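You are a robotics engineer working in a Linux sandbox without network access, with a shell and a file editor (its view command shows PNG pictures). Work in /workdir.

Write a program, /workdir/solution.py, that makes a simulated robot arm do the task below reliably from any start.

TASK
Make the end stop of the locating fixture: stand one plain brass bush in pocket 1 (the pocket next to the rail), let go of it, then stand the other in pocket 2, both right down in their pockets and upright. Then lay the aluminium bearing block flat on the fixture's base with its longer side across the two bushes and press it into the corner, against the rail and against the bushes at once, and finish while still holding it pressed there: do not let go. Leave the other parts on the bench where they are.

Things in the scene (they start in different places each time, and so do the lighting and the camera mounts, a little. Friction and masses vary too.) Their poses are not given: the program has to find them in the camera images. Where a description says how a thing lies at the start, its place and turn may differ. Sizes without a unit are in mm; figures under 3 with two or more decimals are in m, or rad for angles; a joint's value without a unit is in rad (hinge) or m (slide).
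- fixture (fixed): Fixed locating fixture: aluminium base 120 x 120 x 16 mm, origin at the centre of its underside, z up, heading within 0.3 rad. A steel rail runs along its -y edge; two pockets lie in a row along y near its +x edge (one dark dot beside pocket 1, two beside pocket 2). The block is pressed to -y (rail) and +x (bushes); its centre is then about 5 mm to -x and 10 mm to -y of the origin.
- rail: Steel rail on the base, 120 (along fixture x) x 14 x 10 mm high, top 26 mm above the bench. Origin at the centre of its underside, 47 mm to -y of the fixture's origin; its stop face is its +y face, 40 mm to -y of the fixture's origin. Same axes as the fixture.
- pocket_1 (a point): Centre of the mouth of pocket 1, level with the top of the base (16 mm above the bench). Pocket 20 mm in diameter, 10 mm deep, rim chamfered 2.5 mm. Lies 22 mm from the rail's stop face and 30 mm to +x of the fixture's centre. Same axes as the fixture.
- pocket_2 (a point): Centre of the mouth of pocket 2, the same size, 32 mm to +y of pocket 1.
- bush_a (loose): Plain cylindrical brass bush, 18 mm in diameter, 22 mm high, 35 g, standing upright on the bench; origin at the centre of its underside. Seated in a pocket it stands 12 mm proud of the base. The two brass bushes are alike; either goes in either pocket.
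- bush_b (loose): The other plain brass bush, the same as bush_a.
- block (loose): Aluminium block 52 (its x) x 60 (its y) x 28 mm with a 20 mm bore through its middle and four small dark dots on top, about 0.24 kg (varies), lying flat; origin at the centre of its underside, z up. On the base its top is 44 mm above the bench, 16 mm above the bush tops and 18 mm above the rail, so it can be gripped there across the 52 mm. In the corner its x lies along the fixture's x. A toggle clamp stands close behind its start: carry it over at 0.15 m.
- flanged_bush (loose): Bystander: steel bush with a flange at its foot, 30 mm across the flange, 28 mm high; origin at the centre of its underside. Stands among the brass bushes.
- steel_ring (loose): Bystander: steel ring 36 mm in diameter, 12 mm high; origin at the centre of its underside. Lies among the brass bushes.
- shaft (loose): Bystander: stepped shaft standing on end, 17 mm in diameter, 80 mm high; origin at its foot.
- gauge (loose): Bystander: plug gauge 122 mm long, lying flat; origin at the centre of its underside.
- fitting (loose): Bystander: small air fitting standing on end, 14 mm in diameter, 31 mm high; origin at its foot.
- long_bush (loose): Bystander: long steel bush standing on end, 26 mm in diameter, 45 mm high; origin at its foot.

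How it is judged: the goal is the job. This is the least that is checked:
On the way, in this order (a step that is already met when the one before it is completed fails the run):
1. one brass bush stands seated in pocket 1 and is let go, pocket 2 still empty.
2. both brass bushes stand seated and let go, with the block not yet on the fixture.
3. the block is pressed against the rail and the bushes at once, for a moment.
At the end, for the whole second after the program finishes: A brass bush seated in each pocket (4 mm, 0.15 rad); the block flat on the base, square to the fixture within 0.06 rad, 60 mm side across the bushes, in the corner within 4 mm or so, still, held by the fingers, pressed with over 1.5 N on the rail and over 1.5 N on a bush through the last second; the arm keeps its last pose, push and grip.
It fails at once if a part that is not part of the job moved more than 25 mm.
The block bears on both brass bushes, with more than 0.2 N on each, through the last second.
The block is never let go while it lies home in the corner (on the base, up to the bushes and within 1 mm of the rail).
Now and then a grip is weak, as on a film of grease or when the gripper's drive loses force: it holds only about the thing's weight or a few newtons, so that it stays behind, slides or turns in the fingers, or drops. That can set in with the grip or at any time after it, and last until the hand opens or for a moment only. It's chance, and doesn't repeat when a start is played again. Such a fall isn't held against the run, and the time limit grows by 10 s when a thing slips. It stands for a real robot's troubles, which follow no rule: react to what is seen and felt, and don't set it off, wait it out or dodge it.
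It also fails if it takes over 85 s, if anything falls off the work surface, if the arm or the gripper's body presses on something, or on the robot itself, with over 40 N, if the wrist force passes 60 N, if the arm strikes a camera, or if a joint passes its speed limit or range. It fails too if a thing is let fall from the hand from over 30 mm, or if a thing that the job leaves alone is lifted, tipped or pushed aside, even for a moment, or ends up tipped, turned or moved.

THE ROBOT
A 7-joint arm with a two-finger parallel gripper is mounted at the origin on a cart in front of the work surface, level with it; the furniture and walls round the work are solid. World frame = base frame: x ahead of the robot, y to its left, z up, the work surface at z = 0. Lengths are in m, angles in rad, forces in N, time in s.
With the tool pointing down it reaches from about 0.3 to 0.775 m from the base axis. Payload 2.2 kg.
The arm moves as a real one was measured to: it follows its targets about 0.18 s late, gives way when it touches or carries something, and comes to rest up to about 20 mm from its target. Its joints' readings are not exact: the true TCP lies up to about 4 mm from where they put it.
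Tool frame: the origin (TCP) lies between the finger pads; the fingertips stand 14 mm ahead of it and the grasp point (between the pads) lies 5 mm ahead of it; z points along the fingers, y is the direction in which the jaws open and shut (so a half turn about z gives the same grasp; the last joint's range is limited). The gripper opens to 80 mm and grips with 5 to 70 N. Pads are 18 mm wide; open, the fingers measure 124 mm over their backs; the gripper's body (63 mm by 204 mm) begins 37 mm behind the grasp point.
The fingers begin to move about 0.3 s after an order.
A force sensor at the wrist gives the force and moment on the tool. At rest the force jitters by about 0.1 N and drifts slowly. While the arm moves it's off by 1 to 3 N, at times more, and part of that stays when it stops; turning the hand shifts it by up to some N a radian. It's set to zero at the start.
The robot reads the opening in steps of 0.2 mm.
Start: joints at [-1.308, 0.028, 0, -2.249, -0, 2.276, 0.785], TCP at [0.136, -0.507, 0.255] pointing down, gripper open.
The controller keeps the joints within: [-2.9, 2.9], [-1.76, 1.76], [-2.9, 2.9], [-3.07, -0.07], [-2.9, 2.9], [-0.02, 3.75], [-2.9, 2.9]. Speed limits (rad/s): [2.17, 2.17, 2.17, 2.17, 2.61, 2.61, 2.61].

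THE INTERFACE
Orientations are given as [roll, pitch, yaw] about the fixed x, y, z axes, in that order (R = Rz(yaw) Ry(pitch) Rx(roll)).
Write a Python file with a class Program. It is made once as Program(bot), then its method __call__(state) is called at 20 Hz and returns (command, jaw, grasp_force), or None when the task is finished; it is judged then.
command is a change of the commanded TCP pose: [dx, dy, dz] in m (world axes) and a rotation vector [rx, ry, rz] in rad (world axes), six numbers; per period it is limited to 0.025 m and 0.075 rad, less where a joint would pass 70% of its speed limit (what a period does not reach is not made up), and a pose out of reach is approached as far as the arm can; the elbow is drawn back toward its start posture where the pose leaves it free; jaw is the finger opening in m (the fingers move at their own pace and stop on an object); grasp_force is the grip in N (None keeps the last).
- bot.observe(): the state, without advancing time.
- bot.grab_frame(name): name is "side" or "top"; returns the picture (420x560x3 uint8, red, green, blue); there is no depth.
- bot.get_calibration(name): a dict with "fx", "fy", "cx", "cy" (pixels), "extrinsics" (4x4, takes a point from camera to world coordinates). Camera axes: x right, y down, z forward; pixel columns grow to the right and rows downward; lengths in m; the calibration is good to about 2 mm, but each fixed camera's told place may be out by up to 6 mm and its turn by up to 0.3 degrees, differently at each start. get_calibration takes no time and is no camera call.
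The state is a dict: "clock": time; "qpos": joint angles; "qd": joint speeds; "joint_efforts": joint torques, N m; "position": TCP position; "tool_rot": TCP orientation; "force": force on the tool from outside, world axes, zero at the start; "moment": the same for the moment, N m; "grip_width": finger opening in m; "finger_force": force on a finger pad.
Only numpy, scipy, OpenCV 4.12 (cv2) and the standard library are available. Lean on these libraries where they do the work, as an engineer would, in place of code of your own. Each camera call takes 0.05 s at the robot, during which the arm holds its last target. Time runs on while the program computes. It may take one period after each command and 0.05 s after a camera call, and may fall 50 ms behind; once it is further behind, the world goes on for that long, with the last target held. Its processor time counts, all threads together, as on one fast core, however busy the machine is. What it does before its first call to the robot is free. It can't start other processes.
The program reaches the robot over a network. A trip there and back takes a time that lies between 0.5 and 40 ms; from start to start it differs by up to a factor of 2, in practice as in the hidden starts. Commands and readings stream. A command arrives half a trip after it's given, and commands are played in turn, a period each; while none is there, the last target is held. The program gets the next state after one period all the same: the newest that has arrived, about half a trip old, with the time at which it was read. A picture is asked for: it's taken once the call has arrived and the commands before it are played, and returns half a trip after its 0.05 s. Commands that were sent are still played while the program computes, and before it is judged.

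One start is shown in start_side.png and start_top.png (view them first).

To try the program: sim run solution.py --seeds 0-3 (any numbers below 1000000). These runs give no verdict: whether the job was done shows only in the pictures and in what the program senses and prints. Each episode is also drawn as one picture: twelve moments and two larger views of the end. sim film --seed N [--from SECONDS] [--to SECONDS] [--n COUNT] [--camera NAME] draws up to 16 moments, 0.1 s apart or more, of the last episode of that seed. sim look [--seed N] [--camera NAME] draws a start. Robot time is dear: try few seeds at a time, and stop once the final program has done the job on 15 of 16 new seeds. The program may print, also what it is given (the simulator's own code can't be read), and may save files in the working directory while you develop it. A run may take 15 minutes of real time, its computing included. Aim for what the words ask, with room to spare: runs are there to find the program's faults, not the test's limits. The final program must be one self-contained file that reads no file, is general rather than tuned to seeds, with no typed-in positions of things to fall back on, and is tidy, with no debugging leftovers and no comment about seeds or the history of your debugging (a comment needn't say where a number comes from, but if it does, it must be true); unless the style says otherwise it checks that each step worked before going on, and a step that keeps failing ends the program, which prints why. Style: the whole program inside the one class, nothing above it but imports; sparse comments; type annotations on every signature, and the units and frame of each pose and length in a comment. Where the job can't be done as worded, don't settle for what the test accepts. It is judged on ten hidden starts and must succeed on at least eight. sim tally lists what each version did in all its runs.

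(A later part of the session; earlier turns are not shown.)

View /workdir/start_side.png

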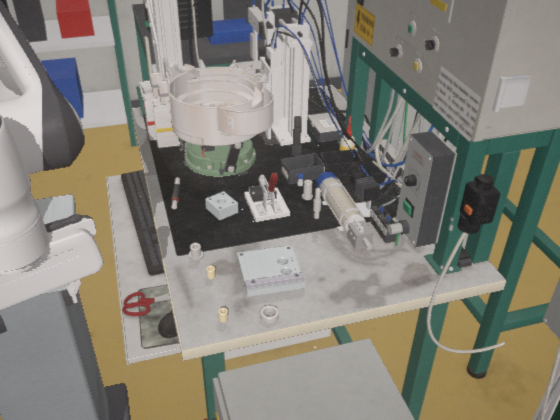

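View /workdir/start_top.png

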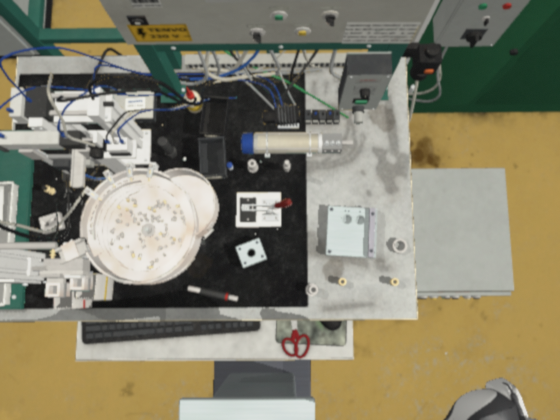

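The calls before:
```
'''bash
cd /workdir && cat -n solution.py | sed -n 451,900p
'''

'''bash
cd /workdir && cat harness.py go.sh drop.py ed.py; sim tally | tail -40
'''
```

```text
   451	        pace = np.linalg.norm((self.goal - self.trail[0]) * [1, 1, 1, 0.1, 0.2]) / 0.015
   452	        error = np.clip(self.tracked @ error, -bound, bound) / (1.0 + pace ** 2)
   453	        step = 2.5 * self.DT * error
   454	        self.trim = np.clip(self.trim + step, -5 * bound, 5 * bound)
   455	
   456	        turn, last = self._hand_turn(self.goal), self.trail[-2]
   457	        step += 3.0 * np.r_[self.goal[:3] - last[:3], (turn * self._hand_turn(last).inv()).as_rotvec()]
   458	        jacobian = self._jacobian()
   459	        give = jacobian @ np.linalg.inv(self.JOINT_STIFFNESS + jacobian.T @ self.TOOL_STIFFNESS @ jacobian)
   460	        lean = give @ jacobian.T @ self.push
   461	        self.slip = np.clip(self.slip + np.linalg.pinv(jacobian) @ (step + lean - self.lean) / 0.002, -1.0, 1.0)
   462	        self.lean = lean
   463	        extra = 0.5 * error + self.trim + lean + give @ (self.FRICTION * self.slip)
   464	
   465	        position = self.skew.apply(self.goal[:3] - turn.apply(self.TIP_AHEAD * self.UP)) + self.offset + extra[:3]
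   466	        orientation = Rotation.from_rotvec(extra[3:]) * self.skew * turn
   467	        shift = self._cap(position - self.sent[0], 0.024)
   468	        spin = self._cap((orientation * self.sent[1].inv()).as_rotvec(), 0.072)
   469	        self.sent = (self.sent[0] + shift, Rotation.from_rotvec(spin) * self.sent[1])
   470	        yield np.r_[shift, spin]
   471	
   472	    def _wait(self, seconds: float) -> Steps:
   473	        for _ in range(round(seconds / self.DT)):
   474	            yield from self._tick()
   475	
   476	    def _move(self, *poses: np.ndarray, limit: float = 22.0) -> Steps:
   477	        """Goes through hand poses, rounding the corners; a force change of limit (N) is a collision."""
   478	        start, force = self.goal.copy(), self.wrenches[-1][:3]
   479	        legs = np.diff([start, *poses], axis=0)
   480	        legs = legs[np.abs(legs).max(axis=1) > 1e-6]
   481	        if not len(legs):
   482	            return
   483	        distance, angle = np.linalg.norm(legs[:, :3], axis=1), np.linalg.norm(legs[:, 3:], axis=1)
   484	        wrist = np.abs(np.diff(np.arctan2(*(start + np.cumsum([0 * start, *legs], axis=0))[:, 1::-1].T)) - legs[:, 3])
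   485	        spans = np.max([distance / 0.22, (distance / 0.09) ** 0.4, angle / 0.75, np.sqrt(angle / 0.8), wrist / 0.8], axis=0)
   486	        begins = np.r_[0.0, np.cumsum(spans[:-1] - 0.35 * np.minimum(spans[:-1], spans[1:]))]
   487	        for t in np.arange(self.DT, begins[-1] + spans[-1] + self.DT, self.DT):
   488	            u = np.clip((t - begins) / spans, 0.0, 1.0)
   489	            self.goal = start + (u ** 3 * (10 - 15 * u + 6 * u * u)) @ legs
   490	            yield from self._tick()
   491	            turned = np.linalg.norm((self.goal - start)[3:])
   492	            if np.linalg.norm(self.wrenches[-1][:3] - force) > limit + 5.0 * turned:
   493	                self._relax()
   494	                raise self.Fault("the hand has run into something")
   495	
   496	    def _rise(self, z: float) -> Steps:
   497	        """Lifts the fingertips to at least z (m, scene)."""
   498	        if z > self.goal[2]:
   499	            yield from self._move(np.r_[self.goal[:2], z, self.goal[3:]])
   500	
   501	    def _travel(self, pose: np.ndarray, height: float = 0.045) -> Steps:
   502	        """Goes to a hand pose round the clamp, the fingertips at least at height (m, scene) on the way."""
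   503	        start = np.r_[self.goal[:2], max(height, self.goal[2]), self.goal[3:]]
   504	        end = np.r_[pose[:2], max(height, pose[2]), pose[3:]]
   505	        room = min(self._clamp_clearance(start), self._clamp_clearance(end), 0.018) - 0.002
   506	        for swerve in np.arange(0.0, 0.13, 0.03):
   507	            route = [start, (start + end) / 2 - swerve * np.array([1.0, 0.5, 0, 0, 0]), end] if swerve else [start, end]
   508	            path = np.vstack([np.linspace(a, b, 12) for a, b in zip(route, route[1:])])
   509	            if min(map(self._clamp_clearance, path)) > room:
   510	                break
   511	        yield from self._move(*route, pose)
   512	
   513	    def _settle(self, tolerance: float) -> Steps:
   514	        """Waits, briefly, until the fingertips are within tolerance (m) of the goal."""
   515	        for count in range(30):
   516	            if count >= 5 and np.linalg.norm(self._tip() - self.goal[:3]) < tolerance:
   517	                return
   518	            yield from self._tick()
   519	
   520	    def _feel(self, direction: np.ndarray, reach: float, speed: float = 0.02,
   521	              threshold: float = 3.0, aimed: bool = False) -> Steps:
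   522	        """Creeps up to reach (m) along a scene direction and returns whether it met something.
   523	        If aimed, it slows down while the tips are off their line."""
   524	        self.tracked[:3, :3] = np.eye(3) - np.outer(direction, direction)
   525	        yield from self._wait(0.25)
   526	        self.tare = np.mean(list(self.wrenches)[-2:], axis=0)
   527	        end = direction @ self.goal[:3] + reach
   528	        pressed = 0
   529	        for _ in range(160):
   530	            if pressed >= 2:
   531	                self._relax()
   532	                return True
   533	            if direction @ self._tip() > end:
   534	                self.tracked = np.eye(6)
   535	                return False
   536	            off_line = np.linalg.norm(self.tracked[:3, :3] @ (self._tip() - self.goal[:3]))
   537	            pace = np.clip(1.6 - off_line / 0.0012, 0.2, 1.0) if aimed else 1.0
   538	            self.goal[:3] += pace * speed * self.DT * direction
   539	            yield from self._tick()
   540	            pressed = pressed + 1 if direction @ (self.tare - self.wrenches[-1])[:3] > threshold else 0
   541	        raise self.Fault("the arm does not follow")
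   542	
   543	    def _touch(self, direction: np.ndarray, reach: float, what: str) -> Steps:
   544	        if not (yield from self._feel(direction, reach)):
   545	            raise self.Fault(f"{what} is not felt where it should be")
   546	
   547	    def _relax(self) -> None:
   548	        """Drops any push and returns to position control where the fingertips are."""
   549	        self.push = np.zeros(6)
   550	        self.tracked = np.eye(6)
   551	        self.goal[:3] = self._tip()
   552	        self.trail.extend([self.goal.copy()] * self.trail.maxlen)
   553	
   554	    def _shift_offset(self, change: np.ndarray) -> None:
   555	        """Corrects the arm's registration by change (m, scene axes) without moving it."""
   556	        self.offset += change
   557	        self._relax()
   558	
   559	    def _grasp(self, pose: np.ndarray, width: float) -> Steps:
   560	        """Goes down to a hand pose and closes on a part of the given width (m)."""
   561	        yield from self._settle(0.0025)
   562	        for _ in range(30):
   563	            if self.state["grip_width"] > self.jaw - 0.002:
   564	                break
   565	            yield from self._tick()
   566	        yield from self._move(pose, limit=10.0)
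   567	        yield from self._wait(0.3)
   568	        if self._tip()[2] > pose[2] + 0.004:
   569	            raise self.Fault("the fingers do not get down beside the part")
   570	        self.jaw = 0.0
   571	        widths = deque(maxlen=3)
   572	        for count in range(40):
   573	            yield from self._tick()
   574	            widths.append(self.state["grip_width"])
   575	            if count > 9 and np.ptp(widths) < 0.0005:
   576	                break
   577	        if abs(widths[-1] - width) > 0.003:
   578	            yield from self._release(width + 0.014)
   579	            raise self.Fault("the grasp has missed")
   580	        self.held_width = widths[-1]
   581	
   582	    def _lift(self, pose: np.ndarray, width: float, height: float) -> Steps:
   583	        """Grasps at a hand pose and lifts by height (m), putting the part back for a fresh grip
   584	        if the fingers lose force; returns where the tips closed (m, scene)."""
   585	        for _ in range(self.TRIES):
   586	            yield from self._grasp(pose, width)
   587	            tip = self._tip()
   588	            yield from self._rise(pose[2] + height)
   589	            if self._grip_is_firm():
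   590	                break
   591	            print("The grip is weak: putting the part back.")
   592	            yield from self._move(pose, limit=30.0)
   593	            yield from self._wait(0.2)
   594	            yield from self._release(width + 0.014)
   595	        else:
   596	            raise self.Fault("the grip stays weak")
   597	        return tip
   598	
   599	    def _grip_is_firm(self) -> bool:
   600	        return self.state["finger_force"] > 0.8 * self.GRIP_FORCE
   601	
   602	    def _release(self, opening: float) -> Steps:
   603	        """Opens the jaws to opening (m)."""
   604	        self.held_width, self.jaw = 0.0, opening
   605	        for _ in range(30):
   606	            yield from self._tick()
   607	            if self.state["grip_width"] > opening - 0.003:
   608	                return
   609	        raise self.Fault("the jaws do not open")
   610	
   611	    # ---- Readings and geometry ----
   612	
   613	    def _turn(self) -> Rotation:
   614	        """Tool orientation in the scene."""
   615	        return self.skew.inv() * Rotation.from_euler("xyz", self.state["tool_rot"])
   616	
   617	    def _tip(self) -> np.ndarray:
   618	        """Point between the fingertips, m, scene frame."""
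   619	        tcp = self.skew.inv().apply(self.state["position"] - self.offset)
   620	        return tcp + self._turn().apply(self.TIP_AHEAD * self.UP)
   621	
   622	    def _tip_on_fixture(self) -> np.ndarray:
   623	        return self._to_local(self.fixture, self._tip())
   624	
   625	    def _load(self) -> np.ndarray:
   626	        """Force (N) and moment (N m) on the tool since it last moved freely, world axes."""
   627	        return np.mean(list(self.wrenches)[-2:], axis=0) - self.tare
   628	
   629	    def _jacobian(self) -> np.ndarray:
   630	        frame, columns = np.eye(4), []
   631	        for (a, d, alpha), q in zip(self.LINKS, self.state["qpos"]):
   632	            link = np.eye(4)
   633	            link[:3, :3] = Rotation.from_euler("XZ", [alpha, q]).as_matrix()
   634	            link[:3, 3] = a, -np.sin(alpha) * d, np.cos(alpha) * d
   635	            frame = frame @ link
   636	            columns.append(np.r_[np.cross(frame[:3, 2], self.state["position"] - frame[:3, 3]), frame[:3, 2]])
   637	        return np.transpose(columns)
   638	
   639	    def _at(self, point: np.ndarray | list[float]) -> np.ndarray:
   640	        """Hand pose square to the fixture with the fingertips at point (m, fixture frame)."""
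   641	        return np.r_[self._to_scene(self.fixture, np.asarray(point)), self.fixture[2], 0.0]
   642	
   643	    def _to_scene(self, flat_pose: np.ndarray, points: np.ndarray) -> np.ndarray:
   644	        return points @ self._axes(flat_pose[2]) + np.r_[flat_pose[:2], 0.0]
   645	
   646	    def _to_local(self, flat_pose: np.ndarray, points: np.ndarray) -> np.ndarray:
   647	        return (points - np.r_[flat_pose[:2], 0.0]) @ self._axes(flat_pose[2]).T
   648	
   649	    @staticmethod
   650	    def _axes(heading: float) -> np.ndarray:
   651	        """Rows: the x, y and z axes of a frame with this heading, in the scene."""
   652	        c, s = np.cos(heading), np.sin(heading)
   653	        return np.array([[c, s, 0.0], [-s, c, 0.0], [0.0, 0.0, 1.0]])
   654	
   655	    @staticmethod
   656	    def _hand_turn(pose: np.ndarray) -> Rotation:
   657	        return Rotation.from_euler("ZX", pose[3:]) * Rotation.from_euler("xz", [np.pi, np.pi / 2])
   658	
   659	    @staticmethod
   660	    def _reachable(heading: float) -> float:
   661	        """The same jaw axis, within the last joint's range."""
   662	        return (heading + 1.8) % np.pi - 1.8
   663	
   664	    @staticmethod
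   665	    def _cap(vector: np.ndarray, length: float) -> np.ndarray:
   666	        return vector * length / max(np.linalg.norm(vector), length)
   667	
   668	    # ---- Vision ----
   669	
   670	    def _picture(self, camera: str) -> np.ndarray:
   671	        """A frame, scaled so that the bare bench is about white (1, 1, 1)."""
   672	        image = self.bot.grab_frame(camera).astype(np.float32)
   673	        bench = self._sample(camera, image, self.GRID[::2, ::2]).reshape(-1, 3)
   674	        grey = bench.mean(axis=1)
   675	        return image / np.median(bench[grey > np.percentile(grey, 60)], axis=0)
   676	
   677	    def _project(self, camera: str, points: np.ndarray) -> np.ndarray:
   678	        """Pixels (column, row) of scene points."""
   679	        cal = self.cameras[camera]
   680	        local = (points - cal["extrinsics"][:3, 3]) @ cal["extrinsics"][:3, :3]
   681	        return local[..., :2] / local[..., 2:] * [cal["fx"], cal["fy"]] + [cal["cx"], cal["cy"]]
   682	
   683	    def _sample(self, camera: str, image: np.ndarray, points: np.ndarray) -> np.ndarray:
   684	        """The image at a 2-D array of scene points."""
   685	        return cv2.remap(image, self._project(camera, points).astype(np.float32), None, cv2.INTER_LINEAR)
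   686	
   687	    def _slide_on_ray(self, points: np.ndarray, z: np.ndarray | float) -> np.ndarray:
   688	        """Scene points moved along the top camera's lines of sight to height z (m)."""
   689	        eye = self.cameras["top"]["extrinsics"][:3, 3]
   690	        return eye + (points - eye) * ((z - eye[2]) / (points[..., 2] - eye[2]))[..., None]
   691	
   692	    @staticmethod
   693	    def _dark_dots(grey: np.ndarray) -> np.ndarray:
   694	        closed = cv2.morphologyEx(grey, cv2.MORPH_CLOSE, np.ones((5, 5)))
   695	        return (closed - grey) / (closed + 0.2)
   696	
   697	    @staticmethod
   698	    def _yellowness(image: np.ndarray) -> np.ndarray:
   699	        return np.minimum(image[..., 0], image[..., 1]) - image[..., 2]
   700	
   701	    def _search_dots(self, grey: np.ndarray, dots: np.ndarray, plain: np.ndarray, span: float) -> np.ndarray:
   702	        """Flat pose, heading within span, with dots dark and plain points bright in the top view."""
   703	        dark = self._dark_dots(grey)
   704	        layers = [(point, self._sample("top", image, self.GRID + point[2] * self.UP))
   705	                  for image, points in ((dark, dots), (np.minimum(grey, 1.0), plain)) for point in points]
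   706	        best, pose = -1.0, None
   707	        for heading in np.arange(-span, span, 0.05):
   708	            score = 1.0
   709	            for point, layer in layers:
   710	                row, column = (point @ self._axes(heading))[:2] / self.CELL
   711	                score = score * cv2.warpAffine(layer, np.array([[1, 0, -column], [0, 1, -row]]), layer.shape[::-1])
   712	            _, peak, _, (column, row) = cv2.minMaxLoc(score)
   713	            if peak > best:
   714	                best, pose = peak, np.r_[self.GRID[row, column, :2], heading]
   715	        return pose
   716	
   717	    def _fit_dots(self, camera: str, grey: np.ndarray, dots: np.ndarray,
   718	                  pose: np.ndarray) -> tuple[np.ndarray, float]:
   719	        """Refines a flat pose on the dots' sub-pixel centres; also gives the worst miss in pixels."""
   720	        def spot_misfit(p: np.ndarray, pixels: np.ndarray, values: np.ndarray) -> np.ndarray:
   721	            r2 = ((pixels - p[:2]) ** 2).sum(axis=1)
   722	            return (p[2] - p[3] * np.exp(-r2 / (2 * p[4] ** 2)) - values) * np.exp(-r2 / 8.0)
   723	
   724	        def pose_misfit(p: np.ndarray) -> np.ndarray:
   725	            return (self._project(camera, self._to_scene(p, dots)) - centres).ravel()
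   726	
   727	        centres = []
   728	        for guess in self._project(camera, self._to_scene(pose, dots)):
   729	            pixels = self._window(guess, 3)
   730	            values = grey[pixels[:, 1], pixels[:, 0]]
   731	            start = np.r_[guess, values.max(), np.ptp(values), 1.2]
   732	            slack = np.array([2.0, 2.0, 1.0, 2.0, 0.8])
   733	            centres.append(least_squares(spot_misfit, start, bounds=(start - slack, start + slack),
   734	                                         args=(pixels, values), xtol=1e-4).x[:2])
   735	        fit = least_squares(pose_misfit, pose)
   736	        return fit.x, np.abs(fit.fun).max()
   737	
   738	    @staticmethod
   739	    def _window(pixel: np.ndarray, half: int) -> np.ndarray:
   740	        return np.mgrid[-half:half + 1, -half:half + 1].reshape(2, -1).T + np.round(pixel).astype(int)
   741	
   742	    def _find_fixture(self) -> None:
   743	        """Sets self.fixture (flat pose), makes the two cameras agree on it and maps the mat."""
   744	        top, side = (self._picture(camera).mean(axis=2) for camera in ("top", "side"))
   745	        pose = self._search_dots(top, self.SCREWS, self.BASE_PLAIN, 0.4)
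   746	        self.fixture, miss = self._fit_dots("top", top, self.SCREWS, pose)
   747	        if miss > 0.8:
   748	            raise self.Fault("the fixture is not found in the top view")
   749	        shifts = np.mgrid[-25:26, -25:26, 0:1].reshape(3, -1).T * 0.001
   750	        screws = self._to_scene(self.fixture, self.SCREWS) + shifts[:, None]
   751	        shift = shifts[self._sample("side", self._dark_dots(side), screws).prod(axis=1).argmax()]
   752	        pose, miss = self._fit_dots("side", side, self.SCREWS, self.fixture + shift)
   753	        if miss > 1.2:
   754	            raise self.Fault("the fixture is not found in the side view")
   755	        disagreement = np.r_[(pose - self.fixture)[:2], 0.0]
   756	        self.cameras["side"]["extrinsics"][:3, 3] -= disagreement
   757	        self._shift_offset(disagreement / 2)
   758	
   759	        # The mat is the large dark patch; its convex hull takes in the parts standing on it.
   760	        dark = ndimage.binary_opening(self._sample("top", top, self.GRID) < 0.36, iterations=4)
   761	        mat = cv2.convexHull(np.argwhere(self._largest(dark))[:, ::-1].astype(np.int32))
   762	        self.bare = cv2.blur(cv2.fillConvexPoly(np.ones(dark.shape, np.float32), mat, 0.0), (5, 5))
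   763	
   764	    def _survey(self) -> None:
   765	        """Finds the loose parts and what is in the hand's way."""
   766	        images = {camera: self._picture(camera) for camera in self.cameras}
   767	        self.block = self._find_block(images)
   768	        self.bushes, self.filled = self._find_bushes(images)
   769	
   770	        view = self._sample("top", images["top"], self.GRID + 0.015 * self.UP)
   771	        disc = cv2.getStructuringElement(cv2.MORPH_ELLIPSE, (7, 7))
   772	        bright = cv2.morphologyEx(view.mean(axis=2), cv2.MORPH_TOPHAT, disc) > 0.07
   773	        off_fixture = np.abs(self._to_local(self.fixture, self.GRID)[..., :2]).max(axis=2) > self.BASE_HALF + 0.005
   774	        self.clutter = self.GRID[bright & off_fixture, :2]
   775	
   776	        # The clamp is the one thing near the parts that reaches the hand's body. Its lever
   777	        # runs along +y from the tip of its red handle.
   778	        view = self._sample("top", images["top"], self.GRID + 0.11 * self.UP)
   779	        handle = self.GRID[self._largest(view[..., 0] - view[..., 1] > 0.08 + 0.3 * view[..., 1])]
   780	        end = np.array([handle[:, 0].mean(), handle[:, 1].min(), 0.0])
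   781	        self.clamp = np.linspace(end, end + [0.0, self.CLAMP_LENGTH, 0.0], 25)
   782	
   783	    def _largest(self, mask: np.ndarray) -> np.ndarray:
   784	        labels, count = ndimage.label(mask)
   785	        if not count:
   786	            raise self.Fault("the mat or the toggle clamp is not in view")
   787	        return labels == 1 + np.bincount(labels[mask] - 1).argmax()
   788	
   789	    def _find_block(self, images: dict[str, np.ndarray]) -> np.ndarray | None:
   790	        """[x, y, z, heading] of the centre of the block's top in the scene, or None."""
   791	        top, side = images["top"].mean(axis=2), images["side"].mean(axis=2)
   792	        pose = self._search_dots(top, self.BLOCK_DOTS, self.BLOCK_PLAIN, np.pi / 2)
   793	        pose, miss = self._fit_dots("top", top, self.BLOCK_DOTS, pose)
   794	        if miss > 1.0:
   795	            return None
   796	        centre = np.r_[pose[:2], self.BLOCK_HEIGHT]
   797	        if np.abs(self._to_local(self.fixture, centre)[:2]).max() > self.BASE_HALF + 0.030:
   798	            return np.r_[self._slide_on_ray(centre, self.BLOCK_HEIGHT + self._support(centre)), pose[2]]
   799	        # On or against the fixture it may lean: the side view tells the height of its top.
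   800	        planes = np.stack(np.meshgrid(np.arange(0.024, 0.062, 0.001), *[np.linspace(-0.4, 0.4, 9)] * 2),
   801	                          axis=-1).reshape(-1, 3)
   802	        heights = planes[:, :1] + planes[:, 1:] @ self.BLOCK_DOTS[:, :2].T
   803	        dots = self._slide_on_ray(self._to_scene(pose, self.BLOCK_DOTS), heights)
   804	        z = planes[self._sample("side", self._dark_dots(side), dots).prod(axis=1).argmax(), 0]
   805	        level = self.BLOCK_HEIGHT + self._support(centre)
   806	        return np.r_[self._slide_on_ray(centre, level if abs(z - level) < 0.005 else z), pose[2]]
   807	
   808	    def _find_bushes(self, images: dict[str, np.ndarray]) -> tuple[list, np.ndarray]:
   809	        """Loose bushes as (centre, heading of the axis if lying, else None), and the (x, y)
   810	        of the filled pockets; m, scene frame."""
   811	        yellow = {camera: self._yellowness(image) for camera, image in images.items()}
   812	        blobs = {camera: np.maximum(cv2.GaussianBlur(y, (0, 0), 2.0) - cv2.GaussianBlur(y, (0, 0), 5.0), 0)
   813	                 for camera, y in yellow.items()}
   814	        points = self.GRID + (self._support(self.GRID) + self.BUSH_HEIGHT / 2)[..., None] * self.UP
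   815	        score = np.sqrt(self._sample("top", blobs["top"], points) * self._sample("side", blobs["side"], points))
   816	        peaks = (score == ndimage.maximum_filter(score, 9)) & (score > 0.012)
   817	        mouths = self._to_scene(self.fixture, self.POCKETS)
   818	        filled = mouths[[self._seated(pocket, yellow["side"]) for pocket in (0, 1)], :2]
   819	        bushes = []
   820	        for guess in points[peaks][np.argsort(-score[peaks])][:5]:
   821	            if len(bushes) + len(filled) >= 2:
   822	                break
   823	            if np.all(np.linalg.norm(filled - guess[:2], axis=1) > 0.012):
   824	                bushes += self._fit_bush(yellow, images["top"][..., 0], guess)
   825	        bushes.sort(key=self._bush_order)
   826	        return bushes, filled
   827	
   828	    def _bush_order(self, bush: tuple[np.ndarray, float | None]) -> float:
   829	        return np.linalg.norm(bush[0][:2] - self.fixture[:2])
   830	
   831	    def _support(self, points: np.ndarray) -> np.ndarray:
   832	        """Height (m) of the base, the mat or the bare bench under scene points."""
   833	        on_base = np.abs(self._to_local(self.fixture, points)[..., :2]).max(axis=-1) < self.BASE_HALF
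   834	        cells = (points[..., :2] - self.GRID[0, 0, :2]).reshape(-1, 2).T / self.CELL
   835	        bare = ndimage.map_coordinates(self.bare, cells, order=1, mode="nearest").reshape(on_base.shape)
   836	        return np.where(on_base, self.BASE_TOP, self.BARE_BENCH * bare)
   837	
   838	    def _fit_bush(self, yellow: dict[str, np.ndarray], red: np.ndarray, guess: np.ndarray) -> list:
   839	        """[(centre, axis heading or None)] of the bush near guess (scene), or [] if there is none."""
   840	        def shape(p: np.ndarray) -> tuple[np.ndarray, np.ndarray]:
   841	            upright = len(p) == 2
   842	            z = self._support(guess) + (self.BUSH_HEIGHT / 2 if upright else self.BUSH_RADIUS)
   843	            return np.r_[p[:2], z], self.BUSH_HEIGHT / 2 * (self.UP if upright else self._axes(p[2])[0])
   844	
   845	        def misfit(p: np.ndarray, views: list[tuple[str, np.ndarray]]) -> np.ndarray:
   846	            return np.concatenate([self._brass_misfit(*view, guess, [shape(p)]) for view in views])
   847	
   848	        def fit(start: np.ndarray, views: list[tuple[str, np.ndarray]]) -> Any:
   849	            return least_squares(misfit, start, args=(views,), x_scale=[0.001, 0.001, 0.1][:len(start)], max_nfev=8)
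   850	
   851	        both = list(yellow.items())
   852	        upright = fit(guess[:2], both)
   853	        if upright.cost > 0.5:
   854	            return []
   855	        # Seen from above, an upright bush has a dark bore in a bright ring.
   856	        top = sum(shape(upright.x))
   857	        nearby = top + np.mgrid[-6:7, -6:7, 0:1].reshape(3, -1).T[:, None] * 0.0005
   858	        ring = 0.007 * np.array([self._axes(a)[0] for a in np.arange(12) * np.pi / 6])
   859	        contrast = self._sample("top", red, nearby + ring) - self._sample("top", red, nearby)
   860	        if contrast.min(axis=1).max() > 0.08:
   861	            return [(shape(fit(upright.x, [("top", yellow["top"])]).x)[0], None)]
   862	        lying = [fit(np.r_[upright.x, heading], both) for heading in np.arange(4) * np.pi / 4]
   863	        best = lying[np.argmin([each.cost for each in lying])].x
   864	        return [(shape(best)[0], best[2])]
   865	
   866	    def _brass_misfit(self, camera: str, yellow: np.ndarray, around: np.ndarray,
   867	                      cylinders: list[tuple[np.ndarray, np.ndarray]]) -> np.ndarray:
   868	        """Yellowness near a scene point that bushes (centre, half axis; m, scene) leave
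   869	        unexplained, scaled so that its square sums to 1 if they explain nothing."""
   870	        def cover(outline: np.ndarray) -> np.ndarray:
   871	            extent = (self._project(camera, outline) @ circle.T).max(axis=0)
   872	            return expit(-(pixels @ circle.T - extent).max(axis=1) / 0.6)
   873	
   874	        pixels = self._window(self._project(camera, around), 10)
   875	        values = yellow[pixels[:, 1], pixels[:, 0]]
   876	        angles = np.linspace(0, 2 * np.pi, 24, endpoint=False)
   877	        circle = np.c_[np.cos(angles), np.sin(angles)]
   878	        regions = [np.ones(len(pixels))]
   879	        for centre, half in cylinders:
   880	            rim = circle @ np.linalg.svd(half[None])[2][1:] if half[2] == 0 else np.c_[circle, 0 * angles]
   881	            body = np.vstack([centre + side * half + self.BUSH_RADIUS * rim for side in (-1, 1)])
   882	            through = cover(centre + half + self.BUSH_BORE * rim) * cover(centre - half + self.BUSH_BORE * rim)
   883	            regions.append(cover(body) - through)
   884	        regions = np.transpose(regions)
   885	        weights = np.linalg.lstsq(regions, values, rcond=1e-3)[0]
   886	        return (regions @ weights - values) / np.linalg.norm(values - values.mean())
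   887	
   888	    def _seated(self, pocket: int, yellow: np.ndarray | None = None) -> bool:
   889	        """Whether the side view shows a bush in the pocket with its top at the seated height."""
   890	        def misfit(p: np.ndarray) -> np.ndarray:
   891	            half = (p[1] + 0.001) / 2 * self.UP
   892	            standing = (mouth + [p[0], 0.0, -0.001] + half, half)
   893	            return self._brass_misfit("side", yellow, mouth + proud / 2 * self.UP,
   894	                                      [standing, (other + proud / 2 * self.UP, proud / 2 * self.UP)])
   895	
   896	        if yellow is None:
   897	            yellow = self._yellowness(self._picture("side"))
   898	        mouth, other = self._to_scene(self.fixture, self.POCKETS[[pocket, 1 - pocket]])
   899	        proud = self.POCKET_FLOOR + self.BUSH_HEIGHT - self.BASE_TOP
   900	        fit = least_squares(misfit, [0.0, proud], x_scale=0.001, max_nfev=8)
```

```text


import pickle as _pk, os as _os, time as _tm
_Base=Program
class Program(_Base):
    def __init__(self,bot):
        outer=self;self.log=[];self.frames=[];self.last=None
        class B:
            def grab_frame(s,n):
                im=bot.grab_frame(n);outer.frames.append((outer.state['clock'],n,im));return im
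            def __getattr__(s,k):return getattr(bot,k)
        self.cal0={n:bot.get_calibration(n) for n in('top','side')}
        super().__init__(B())
    def _stack(self):
        g=self.program;o=[]
        while g is not None and g.gi_frame is not None:o.append(g.gi_code.co_name);g=g.gi_yieldfrom
        return o
    def say(self,*a):print('%5.1f'%self.state['clock'],*[np.round(x,4) if isinstance(x,(np.ndarray,float)) else x for x in a])
    def _register_arm(self):
        o=self.offset.copy();yield from super()._register_arm();self.say('offset',(self.skew.apply(np.r_[self.fixture[:2],0])+self.offset-np.r_[self.fixture[:2],0])*1e3,'guess',o*1e3,'skew',self.skew.as_rotvec()[2])
    def _work_in(self,m,e):
        z=m[2]-.009;a=self._tip();t0=self.state['clock'];yield from super()._work_in(m,e);self.say('work_in dz0 %.1f dz1 %.1f'%((a[2]-z)*1e3-0+1.0,(self._tip()[2]-z)*1e3+1.0),'xy0',((a-self.aimed)[:2]*1e3).round(1),'xy1',((self._tip()-self.aimed)[:2]*1e3).round(1),'%.1fs'%(self.state['clock']-t0))
    def _insert_bush(self,k,f):
        self.aimed=self._to_scene(self.fixture,self.POCKETS[k])-f@self._axes(self._bush_heading());self.say('in hand',(f*1e3).round(1))
        yield from super()._insert_bush(k,f)
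    def _press_home(self,home):
        self.say('landed z',self._tip()[2]*1e3,self._tip()[2]*1e3-self.zexp);yield from super()._press_home(home)
        self.say('home err',(self._axes(self.fixture[2])@(self._tip()-home[:3])*1e3).round(1),'load',(self._axes(self.fixture[2])@self._load()[:3]).round(1),'twist',self._twist_on_block(),'rot',(self._turn()*self._hand_turn(home).inv()).as_rotvec())
    def _land_block(self,side,o):
        self.zexp=(.016-o[2])*1e3;yield from self.say('side',side) or super()._land_block(side,o)
    def _look_again(self):
        self.say('look again');yield from super()._look_again();self.say('saw',self.bushes,self.block)
    def __call__(self,s):
        np.set_printoptions(suppress=True,linewidth=200)
        try:r=super().__call__(s)
        except Exception:
            import traceback;print(traceback.format_exc());r=None
        self.log.append(dict(s,tip=self._tip(),goal=self.goal.copy(),trim=self.trim.copy(),push=self.push.copy(),sent=np.r_[self.sent[0],self.sent[1].as_rotvec()],slip=self.slip.copy(),tare=self.tare.copy(),stack=self._stack(),rot=(self._turn()*self._hand_turn(self.goal).inv()).as_rotvec(),tw=self._twist_on_block() if hasattr(self,'fixture') else 0))
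        if r is None:
            w=[l for l in self.log if .01<l['grip_width']<.062 and 2<l['finger_force']<50 and ('_grasp' not in l['stack']) and '_release' not in l['stack']]
            if w:print('weak at',[(round(l['clock'],1),round(l['finger_force'])) for l in w[::8]])
            _pk.dump(dict(log=self.log,frames=self.frames,cal=self.cal0,fixture=self.fixture,offset=self.offset),open('data/run_%d.pkl'%_tm.time_ns(),'wb'))
        return r
#!/bin/bash
# usage: go.sh "seeds" [extra harness]
cat solution.py harness.py $2 > dev.py
one(){ d=/workdir; sim run dev.py --seeds $1; f=$(ls -t data/run_*.pkl 2>/dev/null|head -1); [ -n "$f" ] && mv $f data/log$1.pkl; }
for s in $1; do one $s; done

class Program(Program):
    # opens the jaws in mid-carry, once for the second bush and once for the block
    done=set()
    def __call__(self,s):
        r=super().__call__(s)
        if r is None:return r
        st=self._stack()
        if '_insert_bush' in st and '_travel' in st and len(self.bushes)==0:
            self.n=getattr(self,'n',0)+1
            if 10<self.n<18 and self.held_width:return r[0],.03,r[2]
        if '_fetch_block' in st and self.held_width and self._tip()[2]>.15:
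            self.m=getattr(self,'m',0)+1
            if 4<self.m<12:return r[0],.07,r[2]
        return r
class Ed:
    def __enter__(s):s.s=open('solution.py').read();return s
    def __call__(s,a,b):assert s.s.count(a)==1,(s.s.count(a),a);s.s=s.s.replace(a,b)
    def between(s,a,b,t):i=s.s.index(a);j=s.s.index(b,i);s.s=s.s[:i]+t+s.s[j:]
    def __exit__(s,e,*a):
        if e is None:open('solution.py','w').write(s.s)
versions 1-1: 26 runs
version 2, exp1.py: 1 runs, on seeds 0; peak wrist force 25 N, highest fall 0 mm, largest shift of a thing to be left alone 0 mm
version 3, dev.py: 1 runs, on seeds 0; peak wrist force 8 N, highest fall 2 mm, largest shift of a thing to be left alone 0 mm
version 4, dev.py: 1 runs, on seeds 13; peak wrist force 8 N, highest fall 0 mm, largest shift of a thing to be left alone 0 mm
version 5, dev.py: 1 runs, on seeds 0; peak wrist force 28 N, highest fall 0 mm, largest shift of a thing to be left alone 0 mm
version 6, dev.py: 1 runs, on seeds 13; peak wrist force 26 N, highest fall 0 mm, largest shift of a thing to be left alone 0 mm
version 7, dev.py: 1 runs, on seeds 13; peak wrist force 8 N, highest fall 0 mm, largest shift of a thing to be left alone 0 mm
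version 8, dev.py: 1 runs, on seeds 2; peak wrist force 12 N, highest fall 0 mm, largest shift of a thing to be left alone 0 mm
version 9, dev.py: 2 runs, on seeds 13,22; peak wrist force 27 N, highest fall 1 mm, largest shift of a thing to be left alone 0 mm
version 10, dev.py: 2 runs, on seeds 13,22; peak wrist force 32 N, highest fall 0 mm, largest shift of a thing to be left alone 0 mm
version 11, dev.py: 6 runs, on seeds 1,3,8-9,11,21; peak wrist force 33 N, highest fall 0 mm, largest shift of a thing to be left alone 0 mm
version 12, dev.py: 4 runs, on seeds 9-11,16; peak wrist force 35 N, highest fall 0 mm, largest shift of a thing to be left alone 0 mm
version 13, dev.py: 3 runs, on seeds 24-26; peak wrist force 30 N, highest fall 114 mm, largest shift of a thing to be left alone 10 mm
The program as it stands hasn't run.
```

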